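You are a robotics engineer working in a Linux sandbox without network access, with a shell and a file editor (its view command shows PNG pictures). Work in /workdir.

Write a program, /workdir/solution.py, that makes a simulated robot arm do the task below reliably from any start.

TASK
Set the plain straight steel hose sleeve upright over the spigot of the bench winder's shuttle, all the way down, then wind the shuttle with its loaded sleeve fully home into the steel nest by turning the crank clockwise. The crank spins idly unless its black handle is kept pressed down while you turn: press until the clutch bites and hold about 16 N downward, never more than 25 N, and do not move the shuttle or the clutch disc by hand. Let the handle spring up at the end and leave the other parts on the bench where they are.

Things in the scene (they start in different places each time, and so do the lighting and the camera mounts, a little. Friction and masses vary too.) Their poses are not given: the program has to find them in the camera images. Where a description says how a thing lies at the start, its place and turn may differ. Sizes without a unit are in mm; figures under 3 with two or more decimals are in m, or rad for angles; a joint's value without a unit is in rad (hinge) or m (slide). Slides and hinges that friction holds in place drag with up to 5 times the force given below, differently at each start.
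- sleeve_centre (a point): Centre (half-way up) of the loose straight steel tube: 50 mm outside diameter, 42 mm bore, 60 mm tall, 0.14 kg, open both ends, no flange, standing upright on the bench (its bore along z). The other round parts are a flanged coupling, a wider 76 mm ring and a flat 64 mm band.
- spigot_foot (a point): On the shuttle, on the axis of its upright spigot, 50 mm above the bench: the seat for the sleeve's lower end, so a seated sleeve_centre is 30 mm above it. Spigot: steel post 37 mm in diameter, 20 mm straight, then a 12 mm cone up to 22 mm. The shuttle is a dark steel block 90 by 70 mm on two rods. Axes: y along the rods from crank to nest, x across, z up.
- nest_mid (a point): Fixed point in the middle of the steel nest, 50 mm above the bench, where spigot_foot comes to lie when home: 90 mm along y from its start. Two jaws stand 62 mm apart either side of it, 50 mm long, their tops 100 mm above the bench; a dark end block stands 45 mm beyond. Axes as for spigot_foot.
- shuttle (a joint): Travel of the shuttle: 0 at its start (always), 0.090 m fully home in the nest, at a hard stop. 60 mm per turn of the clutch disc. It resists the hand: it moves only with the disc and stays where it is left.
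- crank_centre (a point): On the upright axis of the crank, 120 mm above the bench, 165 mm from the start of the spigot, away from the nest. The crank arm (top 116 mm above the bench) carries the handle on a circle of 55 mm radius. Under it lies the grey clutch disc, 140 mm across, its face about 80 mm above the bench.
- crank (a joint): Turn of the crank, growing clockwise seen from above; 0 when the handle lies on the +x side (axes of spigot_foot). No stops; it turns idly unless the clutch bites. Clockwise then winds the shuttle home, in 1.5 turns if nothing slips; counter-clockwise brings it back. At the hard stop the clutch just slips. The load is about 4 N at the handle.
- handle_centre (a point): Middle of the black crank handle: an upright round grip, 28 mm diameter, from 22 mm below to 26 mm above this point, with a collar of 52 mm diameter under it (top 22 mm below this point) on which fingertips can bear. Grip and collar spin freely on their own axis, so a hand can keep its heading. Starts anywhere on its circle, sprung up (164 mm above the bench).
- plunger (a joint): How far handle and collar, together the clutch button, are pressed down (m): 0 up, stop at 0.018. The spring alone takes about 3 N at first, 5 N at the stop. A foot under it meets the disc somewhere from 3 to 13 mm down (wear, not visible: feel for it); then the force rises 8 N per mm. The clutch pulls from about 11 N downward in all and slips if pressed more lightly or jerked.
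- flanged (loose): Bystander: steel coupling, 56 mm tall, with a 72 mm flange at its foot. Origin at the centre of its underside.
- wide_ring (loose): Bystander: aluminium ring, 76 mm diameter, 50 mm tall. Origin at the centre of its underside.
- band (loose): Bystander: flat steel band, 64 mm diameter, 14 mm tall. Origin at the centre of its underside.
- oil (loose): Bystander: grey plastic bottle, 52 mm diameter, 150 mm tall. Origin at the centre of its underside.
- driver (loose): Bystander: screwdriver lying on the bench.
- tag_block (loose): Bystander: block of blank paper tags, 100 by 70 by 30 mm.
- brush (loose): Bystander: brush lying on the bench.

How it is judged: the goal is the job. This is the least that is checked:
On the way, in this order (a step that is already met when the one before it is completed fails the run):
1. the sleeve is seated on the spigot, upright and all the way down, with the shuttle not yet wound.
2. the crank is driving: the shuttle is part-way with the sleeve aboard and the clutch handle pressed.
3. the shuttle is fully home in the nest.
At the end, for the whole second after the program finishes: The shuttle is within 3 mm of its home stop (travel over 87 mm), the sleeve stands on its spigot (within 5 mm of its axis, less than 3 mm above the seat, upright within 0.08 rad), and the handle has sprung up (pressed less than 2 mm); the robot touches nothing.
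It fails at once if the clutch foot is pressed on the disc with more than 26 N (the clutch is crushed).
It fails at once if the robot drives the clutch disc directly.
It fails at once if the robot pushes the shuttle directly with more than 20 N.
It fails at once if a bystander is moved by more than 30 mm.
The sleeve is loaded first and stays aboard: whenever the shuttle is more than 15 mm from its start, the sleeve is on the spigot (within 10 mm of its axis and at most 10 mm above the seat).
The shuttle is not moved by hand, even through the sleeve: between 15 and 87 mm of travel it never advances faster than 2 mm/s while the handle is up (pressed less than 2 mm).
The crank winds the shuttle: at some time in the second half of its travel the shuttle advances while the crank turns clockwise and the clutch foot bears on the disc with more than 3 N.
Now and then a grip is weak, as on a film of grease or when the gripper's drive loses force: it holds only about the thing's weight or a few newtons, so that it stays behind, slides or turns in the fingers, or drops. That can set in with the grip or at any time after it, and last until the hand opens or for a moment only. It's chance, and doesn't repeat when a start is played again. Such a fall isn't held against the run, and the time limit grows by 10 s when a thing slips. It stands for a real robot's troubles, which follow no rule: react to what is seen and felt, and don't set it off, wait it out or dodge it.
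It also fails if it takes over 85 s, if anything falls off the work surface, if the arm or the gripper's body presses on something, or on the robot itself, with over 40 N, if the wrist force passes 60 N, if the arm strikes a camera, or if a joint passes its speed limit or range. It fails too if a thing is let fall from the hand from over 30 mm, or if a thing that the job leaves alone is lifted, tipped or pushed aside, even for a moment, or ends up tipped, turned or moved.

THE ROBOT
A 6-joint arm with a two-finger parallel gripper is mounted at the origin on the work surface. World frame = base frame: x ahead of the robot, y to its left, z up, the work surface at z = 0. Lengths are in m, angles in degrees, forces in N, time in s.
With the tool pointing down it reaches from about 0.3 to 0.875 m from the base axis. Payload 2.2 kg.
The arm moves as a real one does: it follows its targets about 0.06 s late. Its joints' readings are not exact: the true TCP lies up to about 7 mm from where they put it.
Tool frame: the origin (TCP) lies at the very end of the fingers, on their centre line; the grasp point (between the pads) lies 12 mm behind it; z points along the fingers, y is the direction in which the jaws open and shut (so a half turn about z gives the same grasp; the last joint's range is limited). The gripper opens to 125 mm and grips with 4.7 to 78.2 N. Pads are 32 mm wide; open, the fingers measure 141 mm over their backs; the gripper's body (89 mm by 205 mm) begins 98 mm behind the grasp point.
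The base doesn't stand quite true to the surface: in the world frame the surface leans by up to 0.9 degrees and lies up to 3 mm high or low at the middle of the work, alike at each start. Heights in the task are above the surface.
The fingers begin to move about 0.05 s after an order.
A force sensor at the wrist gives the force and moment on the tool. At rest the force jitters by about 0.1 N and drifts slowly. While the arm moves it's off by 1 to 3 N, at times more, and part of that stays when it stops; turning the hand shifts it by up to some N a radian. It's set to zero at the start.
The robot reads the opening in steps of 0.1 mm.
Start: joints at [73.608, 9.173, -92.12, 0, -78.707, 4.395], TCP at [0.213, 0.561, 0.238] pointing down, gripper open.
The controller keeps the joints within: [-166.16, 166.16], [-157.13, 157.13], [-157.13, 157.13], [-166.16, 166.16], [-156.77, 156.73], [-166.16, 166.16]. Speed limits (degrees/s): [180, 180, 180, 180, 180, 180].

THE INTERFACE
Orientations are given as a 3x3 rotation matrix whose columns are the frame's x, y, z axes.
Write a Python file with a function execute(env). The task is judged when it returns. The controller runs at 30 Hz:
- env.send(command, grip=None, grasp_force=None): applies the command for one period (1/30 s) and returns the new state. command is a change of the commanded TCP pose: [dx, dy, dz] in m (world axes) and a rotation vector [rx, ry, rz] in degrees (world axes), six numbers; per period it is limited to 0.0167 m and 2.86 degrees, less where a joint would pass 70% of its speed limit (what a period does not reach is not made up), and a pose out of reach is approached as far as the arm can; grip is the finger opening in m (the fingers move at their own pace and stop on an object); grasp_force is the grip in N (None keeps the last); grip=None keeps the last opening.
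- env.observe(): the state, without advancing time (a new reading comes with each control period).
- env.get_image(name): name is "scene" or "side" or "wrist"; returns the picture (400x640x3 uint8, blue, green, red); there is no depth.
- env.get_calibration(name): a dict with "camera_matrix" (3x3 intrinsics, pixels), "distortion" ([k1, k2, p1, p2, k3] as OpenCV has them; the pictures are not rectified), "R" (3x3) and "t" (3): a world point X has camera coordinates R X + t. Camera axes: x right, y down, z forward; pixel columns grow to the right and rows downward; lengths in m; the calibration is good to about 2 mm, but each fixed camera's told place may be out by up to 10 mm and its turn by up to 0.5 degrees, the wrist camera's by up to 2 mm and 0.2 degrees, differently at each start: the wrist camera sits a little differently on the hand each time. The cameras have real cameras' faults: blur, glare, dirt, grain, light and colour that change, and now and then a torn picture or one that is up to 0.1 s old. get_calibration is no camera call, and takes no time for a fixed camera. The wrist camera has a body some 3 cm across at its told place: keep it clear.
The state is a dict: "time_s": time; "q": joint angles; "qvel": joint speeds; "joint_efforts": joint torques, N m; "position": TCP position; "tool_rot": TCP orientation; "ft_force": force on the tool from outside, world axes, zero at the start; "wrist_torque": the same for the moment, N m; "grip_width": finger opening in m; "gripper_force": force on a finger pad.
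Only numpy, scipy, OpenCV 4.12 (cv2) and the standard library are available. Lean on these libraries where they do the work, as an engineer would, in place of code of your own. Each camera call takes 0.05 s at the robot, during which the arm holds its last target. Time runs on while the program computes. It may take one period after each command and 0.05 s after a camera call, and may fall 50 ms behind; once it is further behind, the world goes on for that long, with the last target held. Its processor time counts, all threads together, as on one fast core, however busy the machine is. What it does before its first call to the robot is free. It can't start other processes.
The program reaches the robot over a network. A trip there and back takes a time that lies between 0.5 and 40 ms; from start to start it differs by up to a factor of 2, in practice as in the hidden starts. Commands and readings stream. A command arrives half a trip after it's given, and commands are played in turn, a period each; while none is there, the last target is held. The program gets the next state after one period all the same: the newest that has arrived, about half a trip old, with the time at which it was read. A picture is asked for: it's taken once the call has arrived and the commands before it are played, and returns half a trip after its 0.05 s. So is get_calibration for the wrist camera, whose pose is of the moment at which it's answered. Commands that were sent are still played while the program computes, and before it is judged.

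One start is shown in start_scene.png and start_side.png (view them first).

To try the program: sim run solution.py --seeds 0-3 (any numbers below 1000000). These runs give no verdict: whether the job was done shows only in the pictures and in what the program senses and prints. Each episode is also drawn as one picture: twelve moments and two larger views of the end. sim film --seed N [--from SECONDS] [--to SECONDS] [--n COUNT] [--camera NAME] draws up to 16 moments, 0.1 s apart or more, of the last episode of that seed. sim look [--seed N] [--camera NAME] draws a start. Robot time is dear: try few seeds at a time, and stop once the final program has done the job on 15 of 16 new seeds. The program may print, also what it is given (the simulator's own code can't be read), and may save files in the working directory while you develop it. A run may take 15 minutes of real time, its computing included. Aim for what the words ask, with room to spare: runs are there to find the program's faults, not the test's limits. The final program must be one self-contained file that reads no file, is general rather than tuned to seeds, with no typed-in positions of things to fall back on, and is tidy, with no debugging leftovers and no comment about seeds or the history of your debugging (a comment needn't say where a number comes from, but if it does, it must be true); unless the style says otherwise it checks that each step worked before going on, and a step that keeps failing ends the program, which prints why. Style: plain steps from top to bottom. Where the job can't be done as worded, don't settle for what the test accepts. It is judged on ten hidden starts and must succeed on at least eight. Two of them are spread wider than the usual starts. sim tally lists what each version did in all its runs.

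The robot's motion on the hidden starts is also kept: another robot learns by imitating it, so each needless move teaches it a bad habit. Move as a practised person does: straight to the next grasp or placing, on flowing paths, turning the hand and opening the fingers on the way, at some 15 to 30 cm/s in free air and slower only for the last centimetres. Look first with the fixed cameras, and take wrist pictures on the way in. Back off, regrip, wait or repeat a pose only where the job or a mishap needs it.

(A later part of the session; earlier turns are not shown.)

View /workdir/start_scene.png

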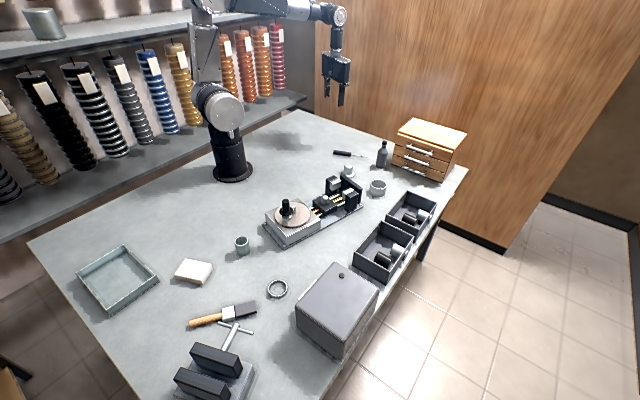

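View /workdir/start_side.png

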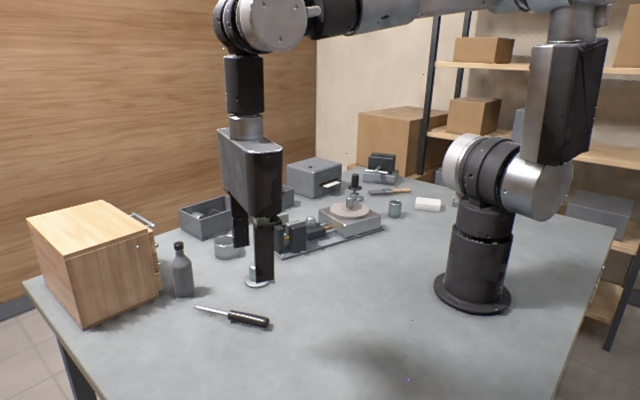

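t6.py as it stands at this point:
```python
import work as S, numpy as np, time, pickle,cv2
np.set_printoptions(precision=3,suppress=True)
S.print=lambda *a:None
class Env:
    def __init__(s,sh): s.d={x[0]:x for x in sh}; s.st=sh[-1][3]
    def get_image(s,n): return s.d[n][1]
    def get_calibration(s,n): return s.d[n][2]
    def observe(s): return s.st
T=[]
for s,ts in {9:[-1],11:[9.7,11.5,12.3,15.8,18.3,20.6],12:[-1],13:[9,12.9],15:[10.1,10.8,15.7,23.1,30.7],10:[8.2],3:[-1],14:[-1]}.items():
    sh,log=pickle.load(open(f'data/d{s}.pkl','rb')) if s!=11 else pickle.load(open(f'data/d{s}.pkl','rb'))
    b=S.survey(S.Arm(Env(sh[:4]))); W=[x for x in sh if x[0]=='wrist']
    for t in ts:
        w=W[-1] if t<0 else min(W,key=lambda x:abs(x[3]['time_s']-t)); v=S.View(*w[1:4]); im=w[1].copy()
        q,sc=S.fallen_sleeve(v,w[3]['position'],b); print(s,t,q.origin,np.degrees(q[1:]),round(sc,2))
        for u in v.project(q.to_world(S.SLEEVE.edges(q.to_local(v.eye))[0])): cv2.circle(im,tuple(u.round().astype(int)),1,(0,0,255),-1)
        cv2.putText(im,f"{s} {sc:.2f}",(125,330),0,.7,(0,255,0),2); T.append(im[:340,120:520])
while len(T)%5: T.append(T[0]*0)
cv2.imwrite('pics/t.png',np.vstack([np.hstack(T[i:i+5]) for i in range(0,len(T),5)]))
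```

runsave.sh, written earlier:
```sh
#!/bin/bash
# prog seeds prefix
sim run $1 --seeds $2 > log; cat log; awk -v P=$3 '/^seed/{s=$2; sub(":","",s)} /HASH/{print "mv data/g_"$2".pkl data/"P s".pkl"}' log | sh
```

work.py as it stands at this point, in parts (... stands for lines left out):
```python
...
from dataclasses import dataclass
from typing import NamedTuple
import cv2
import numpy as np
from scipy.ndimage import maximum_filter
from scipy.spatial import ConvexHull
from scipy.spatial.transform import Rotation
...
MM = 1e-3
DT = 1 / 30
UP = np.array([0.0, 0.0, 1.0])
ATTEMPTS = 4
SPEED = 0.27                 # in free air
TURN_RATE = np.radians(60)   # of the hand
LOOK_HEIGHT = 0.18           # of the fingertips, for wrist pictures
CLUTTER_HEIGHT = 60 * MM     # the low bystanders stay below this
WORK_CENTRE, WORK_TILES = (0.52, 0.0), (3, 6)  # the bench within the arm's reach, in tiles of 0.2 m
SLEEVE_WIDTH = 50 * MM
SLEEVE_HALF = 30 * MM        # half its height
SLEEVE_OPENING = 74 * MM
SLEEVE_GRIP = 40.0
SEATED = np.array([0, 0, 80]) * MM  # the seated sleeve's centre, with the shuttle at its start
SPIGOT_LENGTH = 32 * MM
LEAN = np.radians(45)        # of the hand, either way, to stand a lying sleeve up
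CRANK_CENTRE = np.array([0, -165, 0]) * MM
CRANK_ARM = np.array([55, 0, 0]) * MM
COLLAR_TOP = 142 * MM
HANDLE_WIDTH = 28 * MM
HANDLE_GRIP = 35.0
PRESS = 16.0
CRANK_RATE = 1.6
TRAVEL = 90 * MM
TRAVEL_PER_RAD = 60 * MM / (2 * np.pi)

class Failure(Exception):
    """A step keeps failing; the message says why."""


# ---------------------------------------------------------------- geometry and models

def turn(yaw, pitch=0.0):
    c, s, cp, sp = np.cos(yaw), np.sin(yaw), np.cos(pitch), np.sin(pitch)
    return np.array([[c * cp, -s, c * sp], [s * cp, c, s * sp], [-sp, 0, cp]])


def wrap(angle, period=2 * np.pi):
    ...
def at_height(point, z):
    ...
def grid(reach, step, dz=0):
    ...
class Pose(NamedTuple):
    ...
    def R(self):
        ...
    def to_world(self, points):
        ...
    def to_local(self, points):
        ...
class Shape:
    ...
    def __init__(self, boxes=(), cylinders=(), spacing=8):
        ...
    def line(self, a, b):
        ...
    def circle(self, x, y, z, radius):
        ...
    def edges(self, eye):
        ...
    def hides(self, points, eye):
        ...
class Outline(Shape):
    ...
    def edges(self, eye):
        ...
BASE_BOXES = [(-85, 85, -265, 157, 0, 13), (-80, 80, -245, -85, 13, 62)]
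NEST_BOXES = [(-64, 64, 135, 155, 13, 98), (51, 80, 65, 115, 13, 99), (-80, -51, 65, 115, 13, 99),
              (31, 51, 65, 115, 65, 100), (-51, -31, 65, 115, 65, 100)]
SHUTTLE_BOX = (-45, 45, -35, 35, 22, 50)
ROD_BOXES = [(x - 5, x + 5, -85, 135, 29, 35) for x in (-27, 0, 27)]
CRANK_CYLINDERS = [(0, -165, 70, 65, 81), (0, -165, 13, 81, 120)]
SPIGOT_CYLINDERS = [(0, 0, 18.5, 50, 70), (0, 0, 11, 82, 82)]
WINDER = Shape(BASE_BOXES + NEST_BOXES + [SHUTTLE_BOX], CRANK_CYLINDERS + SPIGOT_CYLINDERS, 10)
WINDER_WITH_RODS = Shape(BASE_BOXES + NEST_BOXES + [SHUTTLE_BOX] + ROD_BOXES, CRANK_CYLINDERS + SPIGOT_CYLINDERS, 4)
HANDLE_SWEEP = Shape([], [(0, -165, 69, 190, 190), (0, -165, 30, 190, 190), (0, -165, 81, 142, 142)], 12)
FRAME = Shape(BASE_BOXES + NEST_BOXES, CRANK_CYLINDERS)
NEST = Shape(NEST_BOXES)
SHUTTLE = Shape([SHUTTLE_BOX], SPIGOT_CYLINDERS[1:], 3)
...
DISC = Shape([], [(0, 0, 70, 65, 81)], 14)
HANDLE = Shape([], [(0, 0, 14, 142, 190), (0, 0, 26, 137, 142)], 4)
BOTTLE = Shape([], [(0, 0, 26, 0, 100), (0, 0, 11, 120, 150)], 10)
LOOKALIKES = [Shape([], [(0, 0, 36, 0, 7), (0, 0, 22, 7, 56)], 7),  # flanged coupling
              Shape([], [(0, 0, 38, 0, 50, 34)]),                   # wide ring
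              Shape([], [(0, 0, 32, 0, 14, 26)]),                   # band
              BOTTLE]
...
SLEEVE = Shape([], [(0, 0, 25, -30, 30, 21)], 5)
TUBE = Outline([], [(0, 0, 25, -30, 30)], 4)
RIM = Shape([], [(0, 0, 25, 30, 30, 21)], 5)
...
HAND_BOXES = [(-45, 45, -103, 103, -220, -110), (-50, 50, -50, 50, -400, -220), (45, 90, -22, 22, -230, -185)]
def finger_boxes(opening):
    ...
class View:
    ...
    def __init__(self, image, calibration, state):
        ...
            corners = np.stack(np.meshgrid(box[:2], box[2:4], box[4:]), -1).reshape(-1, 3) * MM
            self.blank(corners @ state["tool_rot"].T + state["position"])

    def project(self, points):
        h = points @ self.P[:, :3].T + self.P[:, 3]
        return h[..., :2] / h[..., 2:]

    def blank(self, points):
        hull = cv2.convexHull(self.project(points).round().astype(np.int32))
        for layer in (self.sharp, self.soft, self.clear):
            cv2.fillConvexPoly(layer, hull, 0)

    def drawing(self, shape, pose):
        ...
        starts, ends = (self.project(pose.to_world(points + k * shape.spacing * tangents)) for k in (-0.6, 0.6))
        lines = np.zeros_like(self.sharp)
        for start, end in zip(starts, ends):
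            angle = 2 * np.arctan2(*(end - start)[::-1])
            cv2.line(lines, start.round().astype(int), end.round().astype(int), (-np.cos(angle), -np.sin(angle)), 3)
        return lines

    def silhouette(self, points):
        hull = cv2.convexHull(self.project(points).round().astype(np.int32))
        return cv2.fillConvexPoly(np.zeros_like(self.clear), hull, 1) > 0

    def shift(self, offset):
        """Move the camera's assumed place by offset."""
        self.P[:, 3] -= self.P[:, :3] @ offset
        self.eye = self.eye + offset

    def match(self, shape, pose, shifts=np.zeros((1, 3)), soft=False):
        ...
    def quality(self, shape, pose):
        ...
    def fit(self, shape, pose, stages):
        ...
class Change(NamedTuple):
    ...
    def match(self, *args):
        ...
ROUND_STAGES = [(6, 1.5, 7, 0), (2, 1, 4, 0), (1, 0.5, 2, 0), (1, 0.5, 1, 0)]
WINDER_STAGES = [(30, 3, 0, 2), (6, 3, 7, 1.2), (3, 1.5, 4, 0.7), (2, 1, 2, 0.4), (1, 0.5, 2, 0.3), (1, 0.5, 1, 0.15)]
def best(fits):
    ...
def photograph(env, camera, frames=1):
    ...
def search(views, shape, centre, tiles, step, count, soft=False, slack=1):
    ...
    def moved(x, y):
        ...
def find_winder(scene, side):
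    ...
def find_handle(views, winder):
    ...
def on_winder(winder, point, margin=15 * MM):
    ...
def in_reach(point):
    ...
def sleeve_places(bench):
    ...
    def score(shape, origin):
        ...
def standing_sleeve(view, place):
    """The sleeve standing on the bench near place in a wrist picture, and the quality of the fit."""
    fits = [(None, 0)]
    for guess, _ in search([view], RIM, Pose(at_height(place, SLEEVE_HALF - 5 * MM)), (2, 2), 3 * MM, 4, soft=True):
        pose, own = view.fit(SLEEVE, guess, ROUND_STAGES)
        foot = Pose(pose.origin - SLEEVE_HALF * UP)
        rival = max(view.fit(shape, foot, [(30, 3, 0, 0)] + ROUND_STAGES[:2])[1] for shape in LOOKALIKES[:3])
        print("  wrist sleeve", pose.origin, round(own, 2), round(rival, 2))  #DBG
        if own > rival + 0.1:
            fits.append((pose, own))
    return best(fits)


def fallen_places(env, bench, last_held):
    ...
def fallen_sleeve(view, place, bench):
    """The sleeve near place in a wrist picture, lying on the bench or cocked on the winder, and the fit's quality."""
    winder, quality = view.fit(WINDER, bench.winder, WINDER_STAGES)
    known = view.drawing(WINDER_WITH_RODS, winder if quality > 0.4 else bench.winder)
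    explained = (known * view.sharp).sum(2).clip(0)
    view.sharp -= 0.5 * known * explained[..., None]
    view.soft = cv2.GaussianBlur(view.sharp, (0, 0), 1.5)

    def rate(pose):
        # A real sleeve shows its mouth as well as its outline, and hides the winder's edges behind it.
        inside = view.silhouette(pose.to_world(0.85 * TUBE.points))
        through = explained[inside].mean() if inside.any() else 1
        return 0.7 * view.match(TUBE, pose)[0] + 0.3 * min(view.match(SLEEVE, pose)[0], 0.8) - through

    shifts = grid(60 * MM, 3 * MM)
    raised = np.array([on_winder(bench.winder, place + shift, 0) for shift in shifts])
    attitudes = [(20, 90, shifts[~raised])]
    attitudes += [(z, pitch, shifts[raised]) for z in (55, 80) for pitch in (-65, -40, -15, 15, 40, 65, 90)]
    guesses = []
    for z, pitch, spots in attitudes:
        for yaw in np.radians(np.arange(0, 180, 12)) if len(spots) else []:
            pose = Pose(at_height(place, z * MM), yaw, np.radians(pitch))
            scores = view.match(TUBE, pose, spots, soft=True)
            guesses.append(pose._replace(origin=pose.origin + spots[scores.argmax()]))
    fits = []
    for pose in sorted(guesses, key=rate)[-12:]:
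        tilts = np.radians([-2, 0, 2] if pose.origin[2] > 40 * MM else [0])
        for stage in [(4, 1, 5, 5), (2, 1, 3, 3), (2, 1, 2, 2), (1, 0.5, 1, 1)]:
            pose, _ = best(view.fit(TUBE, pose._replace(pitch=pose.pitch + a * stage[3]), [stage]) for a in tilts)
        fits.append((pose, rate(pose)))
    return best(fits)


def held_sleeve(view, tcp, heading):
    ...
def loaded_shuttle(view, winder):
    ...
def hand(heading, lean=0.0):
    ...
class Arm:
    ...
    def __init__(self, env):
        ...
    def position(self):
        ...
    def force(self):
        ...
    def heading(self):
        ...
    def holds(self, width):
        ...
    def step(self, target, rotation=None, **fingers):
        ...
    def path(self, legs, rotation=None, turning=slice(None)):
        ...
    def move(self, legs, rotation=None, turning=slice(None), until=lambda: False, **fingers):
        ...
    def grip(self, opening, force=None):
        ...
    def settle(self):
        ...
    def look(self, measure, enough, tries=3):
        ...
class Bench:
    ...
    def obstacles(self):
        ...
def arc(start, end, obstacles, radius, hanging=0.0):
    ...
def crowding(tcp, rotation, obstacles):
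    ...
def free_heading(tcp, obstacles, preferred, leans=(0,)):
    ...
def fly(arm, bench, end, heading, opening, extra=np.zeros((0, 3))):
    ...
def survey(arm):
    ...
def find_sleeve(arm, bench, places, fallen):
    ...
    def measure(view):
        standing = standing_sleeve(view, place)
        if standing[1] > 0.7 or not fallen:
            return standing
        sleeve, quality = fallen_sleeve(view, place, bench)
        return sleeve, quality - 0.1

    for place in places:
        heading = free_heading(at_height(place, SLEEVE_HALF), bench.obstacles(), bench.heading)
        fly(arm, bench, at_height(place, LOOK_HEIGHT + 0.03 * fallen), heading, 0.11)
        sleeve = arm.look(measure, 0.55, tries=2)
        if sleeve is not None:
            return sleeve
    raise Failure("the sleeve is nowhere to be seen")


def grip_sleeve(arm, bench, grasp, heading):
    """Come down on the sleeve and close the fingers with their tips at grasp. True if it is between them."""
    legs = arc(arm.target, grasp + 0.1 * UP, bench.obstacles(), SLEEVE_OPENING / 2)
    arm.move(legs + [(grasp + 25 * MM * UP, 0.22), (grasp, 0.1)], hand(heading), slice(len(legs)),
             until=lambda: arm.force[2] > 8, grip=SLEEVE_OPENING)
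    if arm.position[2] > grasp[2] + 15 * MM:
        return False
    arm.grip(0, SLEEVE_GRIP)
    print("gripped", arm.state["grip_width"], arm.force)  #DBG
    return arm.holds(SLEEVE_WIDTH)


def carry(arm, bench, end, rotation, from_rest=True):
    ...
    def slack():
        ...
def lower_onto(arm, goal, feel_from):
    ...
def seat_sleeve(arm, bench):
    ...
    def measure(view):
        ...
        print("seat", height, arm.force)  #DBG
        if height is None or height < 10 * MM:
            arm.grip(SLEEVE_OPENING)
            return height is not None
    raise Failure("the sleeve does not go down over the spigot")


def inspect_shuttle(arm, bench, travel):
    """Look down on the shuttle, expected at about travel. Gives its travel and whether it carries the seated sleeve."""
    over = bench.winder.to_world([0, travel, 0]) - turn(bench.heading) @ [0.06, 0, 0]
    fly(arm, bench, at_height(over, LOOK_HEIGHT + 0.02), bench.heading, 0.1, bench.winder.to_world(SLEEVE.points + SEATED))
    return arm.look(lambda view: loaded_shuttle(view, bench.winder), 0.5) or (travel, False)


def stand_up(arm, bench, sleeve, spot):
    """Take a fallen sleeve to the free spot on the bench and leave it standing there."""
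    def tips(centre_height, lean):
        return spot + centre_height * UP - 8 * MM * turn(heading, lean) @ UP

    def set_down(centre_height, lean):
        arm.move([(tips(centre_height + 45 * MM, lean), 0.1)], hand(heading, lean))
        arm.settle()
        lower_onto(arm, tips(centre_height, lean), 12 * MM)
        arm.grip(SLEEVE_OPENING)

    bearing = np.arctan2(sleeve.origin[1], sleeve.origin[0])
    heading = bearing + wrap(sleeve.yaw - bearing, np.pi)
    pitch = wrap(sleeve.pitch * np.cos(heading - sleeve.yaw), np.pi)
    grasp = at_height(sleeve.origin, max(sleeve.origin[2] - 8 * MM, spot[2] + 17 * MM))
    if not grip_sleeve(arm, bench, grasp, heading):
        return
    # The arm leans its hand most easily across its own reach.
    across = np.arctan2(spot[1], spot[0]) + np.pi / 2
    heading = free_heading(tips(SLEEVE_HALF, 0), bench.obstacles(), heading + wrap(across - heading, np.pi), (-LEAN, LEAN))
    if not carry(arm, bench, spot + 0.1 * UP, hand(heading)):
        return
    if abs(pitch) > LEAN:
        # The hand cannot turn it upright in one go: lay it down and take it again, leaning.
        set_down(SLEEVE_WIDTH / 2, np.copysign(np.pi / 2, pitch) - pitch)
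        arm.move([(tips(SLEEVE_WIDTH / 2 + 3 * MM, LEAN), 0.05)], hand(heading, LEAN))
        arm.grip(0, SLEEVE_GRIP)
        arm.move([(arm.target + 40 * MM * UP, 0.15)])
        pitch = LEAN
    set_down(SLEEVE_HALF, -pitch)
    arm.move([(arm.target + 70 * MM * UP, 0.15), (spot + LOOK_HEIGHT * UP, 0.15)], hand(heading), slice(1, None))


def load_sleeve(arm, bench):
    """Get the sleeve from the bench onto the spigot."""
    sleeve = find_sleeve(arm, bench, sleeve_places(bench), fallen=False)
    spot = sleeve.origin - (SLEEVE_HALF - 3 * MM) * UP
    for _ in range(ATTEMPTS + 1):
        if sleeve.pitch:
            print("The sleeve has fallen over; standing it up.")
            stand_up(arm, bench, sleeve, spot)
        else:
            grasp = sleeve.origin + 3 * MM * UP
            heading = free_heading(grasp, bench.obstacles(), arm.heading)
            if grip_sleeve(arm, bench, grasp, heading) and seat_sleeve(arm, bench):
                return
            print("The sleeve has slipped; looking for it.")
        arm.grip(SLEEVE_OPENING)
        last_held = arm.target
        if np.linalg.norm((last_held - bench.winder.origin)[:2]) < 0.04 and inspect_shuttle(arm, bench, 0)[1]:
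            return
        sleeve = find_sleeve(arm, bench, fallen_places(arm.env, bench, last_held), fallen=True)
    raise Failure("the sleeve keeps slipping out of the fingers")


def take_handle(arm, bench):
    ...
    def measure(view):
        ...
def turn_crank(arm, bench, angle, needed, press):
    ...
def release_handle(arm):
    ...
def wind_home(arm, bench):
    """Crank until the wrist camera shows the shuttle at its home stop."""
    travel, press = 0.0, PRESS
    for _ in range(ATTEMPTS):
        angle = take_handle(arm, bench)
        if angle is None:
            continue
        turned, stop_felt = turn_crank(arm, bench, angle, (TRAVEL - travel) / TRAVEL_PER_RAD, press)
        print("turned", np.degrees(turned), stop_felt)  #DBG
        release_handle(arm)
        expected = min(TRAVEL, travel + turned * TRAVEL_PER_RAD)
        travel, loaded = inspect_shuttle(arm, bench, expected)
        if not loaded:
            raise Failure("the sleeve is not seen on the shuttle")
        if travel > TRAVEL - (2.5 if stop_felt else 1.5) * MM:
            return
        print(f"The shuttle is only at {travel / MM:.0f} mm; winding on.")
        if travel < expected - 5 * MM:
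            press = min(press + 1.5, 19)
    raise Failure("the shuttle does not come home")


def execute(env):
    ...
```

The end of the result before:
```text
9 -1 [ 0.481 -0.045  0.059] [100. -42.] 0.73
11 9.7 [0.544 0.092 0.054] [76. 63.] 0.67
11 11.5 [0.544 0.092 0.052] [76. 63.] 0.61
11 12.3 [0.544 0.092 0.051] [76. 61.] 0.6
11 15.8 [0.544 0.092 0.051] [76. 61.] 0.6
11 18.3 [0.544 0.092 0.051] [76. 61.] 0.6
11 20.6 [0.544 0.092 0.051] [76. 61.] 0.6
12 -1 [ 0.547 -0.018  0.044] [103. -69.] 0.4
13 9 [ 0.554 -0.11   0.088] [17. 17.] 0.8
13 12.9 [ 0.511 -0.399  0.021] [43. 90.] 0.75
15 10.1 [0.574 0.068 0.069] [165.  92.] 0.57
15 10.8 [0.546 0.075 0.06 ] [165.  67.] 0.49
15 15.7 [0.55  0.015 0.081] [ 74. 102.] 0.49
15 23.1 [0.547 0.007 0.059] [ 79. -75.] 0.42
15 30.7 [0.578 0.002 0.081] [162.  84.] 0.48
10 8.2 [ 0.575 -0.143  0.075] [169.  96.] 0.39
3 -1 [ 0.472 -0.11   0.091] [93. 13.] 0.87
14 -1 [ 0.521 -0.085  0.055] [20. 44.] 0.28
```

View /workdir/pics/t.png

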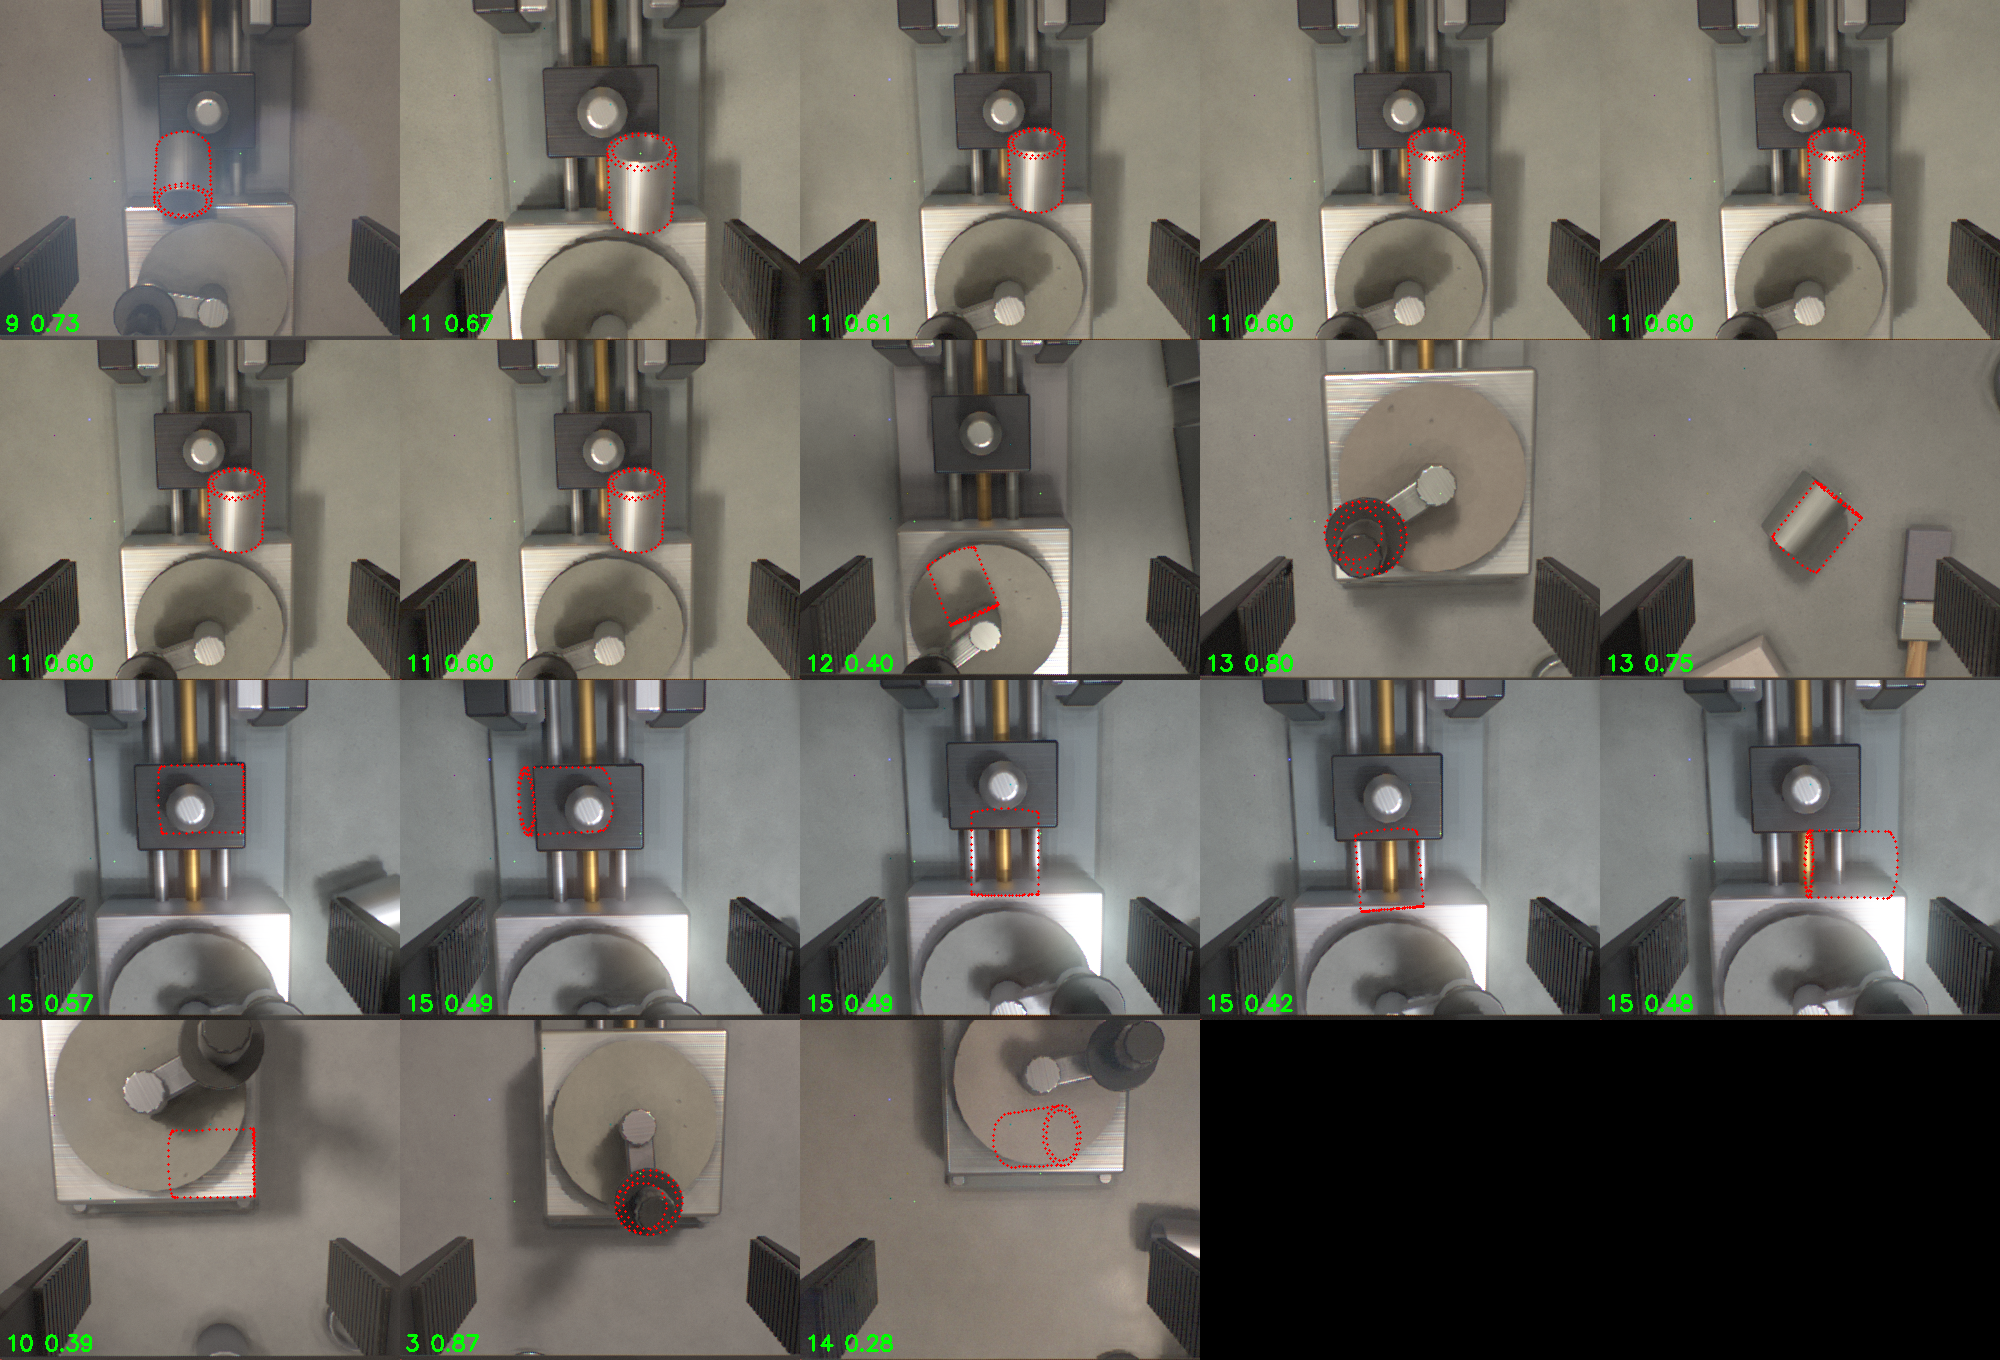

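```bash
cd /workdir; python3 - <<'E'
s=open('work.py').read()
def rep(a,b):
    global s
    assert s.count(a)==1,(s.count(a),a); s=s.replace(a,b)
def block(start,end,new):
    global s
    a=s.index(start); b=s.index(end,a); s=s[:a]+new+s[b:]
rep('''    known = view.drawing(WINDER_WITH_RODS, winder if quality > 0.4 else bench.winder)
''','''    winder = winder if quality > 0.4 else bench.winder
    view.blank(find_handle([view], winder).to_world(HANDLE.points * [1.25, 1.25, 1]))
    known = view.drawing(WINDER_WITH_RODS, winder)
''')
rep("0.8) - through","0.8) - 2.5 * through")
rep('''        hull = cv2.convexHull(self.project(points).round().astype(np.int32))
        for layer in (self.sharp, self.soft, self.clear):
            cv2.fillConvexPoly(layer, hull, 0)
''','''        hull = self.hull(points)
        for layer in (self.sharp, self.soft, self.clear):
            cv2.fillConvexPoly(layer, hull, 0)
''')
rep('''    def silhouette(self, points):
        hull = cv2.convexHull(self.project(points).round().astype(np.int32))
        return cv2.fillConvexPoly(np.zeros_like(self.clear), hull, 1) > 0

''','')
rep('''    def blank(self''','''    def hull(self, points):
        return cv2.convexHull(self.project(points).round().astype(np.int32))

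    def blank(self''')
rep('''        inside = view.silhouette(pose.to_world(0.85 * TUBE.points))
        through = explained[inside].mean() if inside.any() else 1
''','''        inside = cv2.fillConvexPoly(np.zeros_like(view.clear), view.hull(pose.to_world(0.85 * TUBE.points)), 1)
        through = cv2.mean(explained, inside)[0]
''')
rep('''        if standing[1] > 0.7 or not fallen:
            return standing
        sleeve, quality = fallen_sleeve(view, place, bench)
        return sleeve, quality - 0.1
''','''        return standing if standing[1] > 0.7 or not fallen else fallen_sleeve(view, place, bench)
''')
rep("sleeve = arm.look(measure, 0.55, tries=2)","sleeve = arm.look(measure, 0.52, tries=2)")
block("def grip_sleeve","def carry",'''def grip_sleeve(arm, bench, grasp, heading, opening=SLEEVE_OPENING, speed=0.22):
    """Come down on the sleeve and close the fingers with their tips at grasp. True if it is between them."""
    legs = arc(arm.target, grasp + 0.1 * UP, bench.obstacles(), opening / 2)
    arm.move(legs + [(grasp + 25 * MM * UP, speed), (grasp, min(speed, 0.1))], hand(heading), slice(len(legs)),
             until=lambda: arm.force[2] > 8, grip=opening)
    if arm.position[2] > grasp[2] + 15 * MM:
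        return False
    arm.grip(0, SLEEVE_GRIP)
    print("gripped", arm.state["grip_width"], arm.force)  #DBG
    return arm.holds(SLEEVE_WIDTH)


''')
rep('''    grasp = at_height(sleeve.origin, max(sleeve.origin[2] - 8 * MM, spot[2] + 17 * MM))
    if not grip_sleeve(arm, bench, grasp, heading):
''','''    cramped = on_winder(bench.winder, sleeve.origin, 60 * MM)
    grasp = at_height(sleeve.origin, max(sleeve.origin[2] - 4 * MM, spot[2] + 17 * MM))
    # Its pose is less sure than a standing one's, and what is beside it is unknown: feel the way down.
    if not grip_sleeve(arm, bench, grasp, heading, SLEEVE_OPENING if cramped else 90 * MM, speed=0.04):
''')
rep('''def inspect_shuttle(arm, bench, travel):
    """Look down on the shuttle, expected at about travel. Gives its travel and whether it carries the seated sleeve."""
    over = bench.winder.to_world([0, travel, 0]) - turn(bench.heading) @ [0.06, 0, 0]
''','''def inspect_shuttle(arm, bench):
    """Look down on the shuttle. Gives its travel and whether it is seen to carry the seated sleeve."""
    over = bench.winder.to_world([0, 0.07, 0]) - turn(bench.heading) @ [0.04, 0, 0]
''')
rep("0.5) or (travel, False)","0.5) or (None, False)")
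rep("inspect_shuttle(arm, bench, 0)[1]","inspect_shuttle(arm, bench)[1]")
rep("inspect_shuttle(arm, bench, expected)","inspect_shuttle(arm, bench)")
open('work.py','w').write(s)
E
python3 t6.py
```

```text
9 -1 [ 0.481 -0.045  0.059] [100. -42.] 0.59
11 9.7 [0.544 0.092 0.054] [76. 63.] 0.53
11 11.5 [0.544 0.092 0.052] [76. 63.] 0.41
11 12.3 [0.544 0.092 0.051] [76. 61.] 0.4
11 15.8 [0.544 0.092 0.051] [76. 61.] 0.4
11 18.3 [0.544 0.092 0.051] [76. 61.] 0.4
11 20.6 [0.544 0.092 0.051] [76. 61.] 0.4
12 -1 [0.558 0.006 0.06 ] [28. 30.] 0.27
13 9 [ 0.62  -0.122  0.078] [26. 36.] 0.3
13 12.9 [ 0.511 -0.399  0.021] [43. 90.] 0.75
15 10.1 [0.581 0.004 0.086] [163.  83.] 0.28
15 10.8 [0.599 0.005 0.044] [ 70. -62.] 0.31
15 15.7 [0.595 0.028 0.088] [ 60. -40.] 0.22
15 23.1 [0.584 0.001 0.084] [162.  81.] 0.26
15 30.7 [0.578 0.002 0.081] [162.  84.] 0.27
10 8.2 [ 0.52  -0.124  0.082] [163. -38.] 0.37
3 -1 [ 0.47  -0.129  0.058] [30. 30.] 0.32
14 -1 [ 0.496 -0.17   0.031] [13. 90.] 0.27
```

```bash
cd /workdir; sed -i 's/- 2.5 \* through/- 3 * max(0, through - 0.1)/; s/arm.look(measure, 0.52, tries=2)/arm.look(measure, 0.58, tries=2)/' work.py; python3 t6.py | awk '{printf "%s:%s ",$1,$NF}'; echo
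cat > god.sh <<'E'
#!/bin/bash
cat work.py tail.py ${2:-tail_drop.py} > dev.py; ./runsave.sh dev.py $1 ${3:-e} | grep -v -e cand -e 'wrist sleeve' -e bottle -e drawn -e HASH -e printed -e ' winder ' -e ' handle Pose'| sed 's/np.float64//g; s/Pose(origin=array//; s/, pitch=0.0)//; s/array//g' | sed -E 's/([0-9]\.[0-9]{4})[0-9]+/\1/g; s/peaks .*: \{/{/'
E
chmod +x god.sh; ./god.sh 9,11,15,1
```

```text
9:0.82 11:0.77 11:0.64 11:0.63 11:0.63 11:0.63 11:0.63 12:0.33 13:0.41 13:0.75 15:0.51 15:0.52 15:0.45 15:0.5 15:0.49 10:0.48 3:0.47 14:0.33 
seed 9: ran (61.22 s, 7.15 s of it while the program computed)
  {'wrist_N': 56.19, 'joint_speed': 0.34}
     3.98 look measure 1.11
     5.67 gripped 0.0499 [-0.0269  0.69    0.6548]
    FORCED DROP 0.5 7.275 [ 0.4428 -0.0898  0.2477]
     7.71 The sleeve has slipped; looking for it.
     8.88 shuttle [-1.0207 65.2304 -9.     67.9804] 0.8940 0.4386 -0.0092
     8.88 look <lambda> 0.44
     9.08 shuttle [-1.5031 65.6354 -6.     67.8854] 0.8984 0.4012 -0.0119
     9.08 look <lambda> 0.4
     9.39 shuttle [-1.5282 65.959  -3.     67.959 ] 0.8961 0.3787 -0.0472
     9.39 look <lambda> 0.38
    10.68 look measure 0.57
    11.45 look measure 0.68
    11.45 The sleeve has fallen over; standing it up.
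    19.28 gripped 0.0026 [-0.6605 -0.2505  0.3803]
    24.48 look measure 0.63
    24.48 The sleeve has fallen over; standing it up.
    31.98 gripped 0.0026 [-0.8567 -0.0228  0.1264]
    37.21 look measure 0.49
    37.96 look measure 0.48
    39.19   fallen [ 0.4995 -0.035   0.    ] 0.39
    40.63 look measure 0.51
    41.46 look measure 0.56
    41.46   fallen [0.4807 0.0835 0.    ] 0.39
    43.14 look measure 0.76
    43.14 The sleeve has fallen over; standing it up.
    47.81 gripped 0.0502 [-2.051  12.3625 -3.066 ]
    51.53 look measure 0.74
    51.53 The sleeve has fallen over; standing it up.
    56.17 gripped 0.0499 [-1.3268  8.0757 -1.0815]
    59.85 look measure 0.8
    59.85 Stopped: the sleeve keeps slipping out of the fingers.
seed 11: ran (41.13 s, 3.79 s of it while the program computed)
  {'wrist_N': 35.04, 'joint_speed': 0.33}
     4.33 look measure 1.02
     5.85 gripped 0.0497 [-0.3288  0.6129  1.7605]
    FORCED DROP 0.9 8.15 [0.5183 0.1007 0.2401]
     8.58 The sleeve has slipped; looking for it.
     9.68 shuttle [-1.5745 -0.193   9.      3.807 ] 0.4341 0.4201 0.1079
     9.68 look <lambda> 0.42
     9.90 shuttle [-3.2706 -4.6188 -5.     -8.6188] 0.4391 0.4007 0.1357
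     9.90 look <lambda> 0.4
    10.20 shuttle [ 3.9338 35.2888 -8.     32.2888] 0.4156 0.4222 0.0434
    10.20 look <lambda> 0.42
    11.55 look measure 0.75
    11.55 The sleeve has fallen over; standing it up.
    15.62 gripped 0.0026 [0.0416 0.1268 0.1602]
    17.79 look measure 0.5
    18.64 look measure 0.53
    19.92   fallen [ 0.7475 -0.0175  0.025 ] 0.6082
    21.46 look measure 0.71
    21.46 The sleeve has fallen over; standing it up.
    24.77 look measure 0.6
    24.77 The sleeve has fallen over; standing it up.
    28.30 gripped 0.0561 [12.1676 -1.2704 -7.429 ]
    30.03 look measure 0.84
    30.03 The sleeve has fallen over; standing it up.
    35.87 gripped 0.0561 [-9.7413  0.5598  6.4396]
    39.81 look measure 1.01
    39.81 Stopped: the sleeve keeps slipping out of the fingers.
seed 15: ran (54.52 s, 2.6 s of it while the program computed)
  {'wrist_N': 23.28, 'joint_speed': 0.39}
     4.97 look measure 0.99
     6.49 gripped 0.0487 [-0.1703 -0.0799 -1.2024]
    FORCED DROP 0.7 8.6917 [ 0.528  -0.0986  0.2496]
     9.12 The sleeve has slipped; looking for it.
    10.69 look measure 0.45
    11.46 look measure 0.43
    12.70   fallen [0.7325 0.1575 0.025 ] 0.4683
    14.73 look measure 1.02
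    14.73 The sleeve has fallen over; standing it up.
    19.57 gripped 0.0502 [-0.2986  0.2267 -0.405 ]
    33.82 look measure 1.17
    35.43 gripped 0.0499 [ 0.3489 -0.2014  0.1539]
    38.62 held [-2.3775  0.1826  0.    ] 0.0 0.8051
    38.62 look measure 0.81
    40.48 seat -0.0011 [-2.2569  0.5785  7.7084]
    42.33 look measure 0.75
    43.73 touch 0.0005 0.1348 [-0.691   0.6035  3.1233]
    51.13 turned 559.8500 True
    53.15 shuttle [ 1.2143 92.2026 -5.     89.9526] 0.8364 1.3778 0.4249
    53.15 look <lambda> 0.84
    53.15 Done: the sleeve is on the spigot and the shuttle is home.
seed 1: stopped at 16.57 s: the force at the wrist passed 60 N (16.57 s, 0.93 s of it while the program computed)
  {'wrist_N': 60.75, 'joint_speed': 0.42}
     2.31 look measure 1.08
     3.77 gripped 0.0500 [-0.281   0.583  -1.2843]
    FORCED DROP 0.15 4.675 [0.4603 0.3136 0.1613]
     5.11 The sleeve has slipped; looking for it.
     6.91 look measure 0.84
     6.91 The sleeve has fallen over; standing it up.
    11.54 gripped 0.0486 [-1.0385 -0.2277 -0.109 ]
4 run
```

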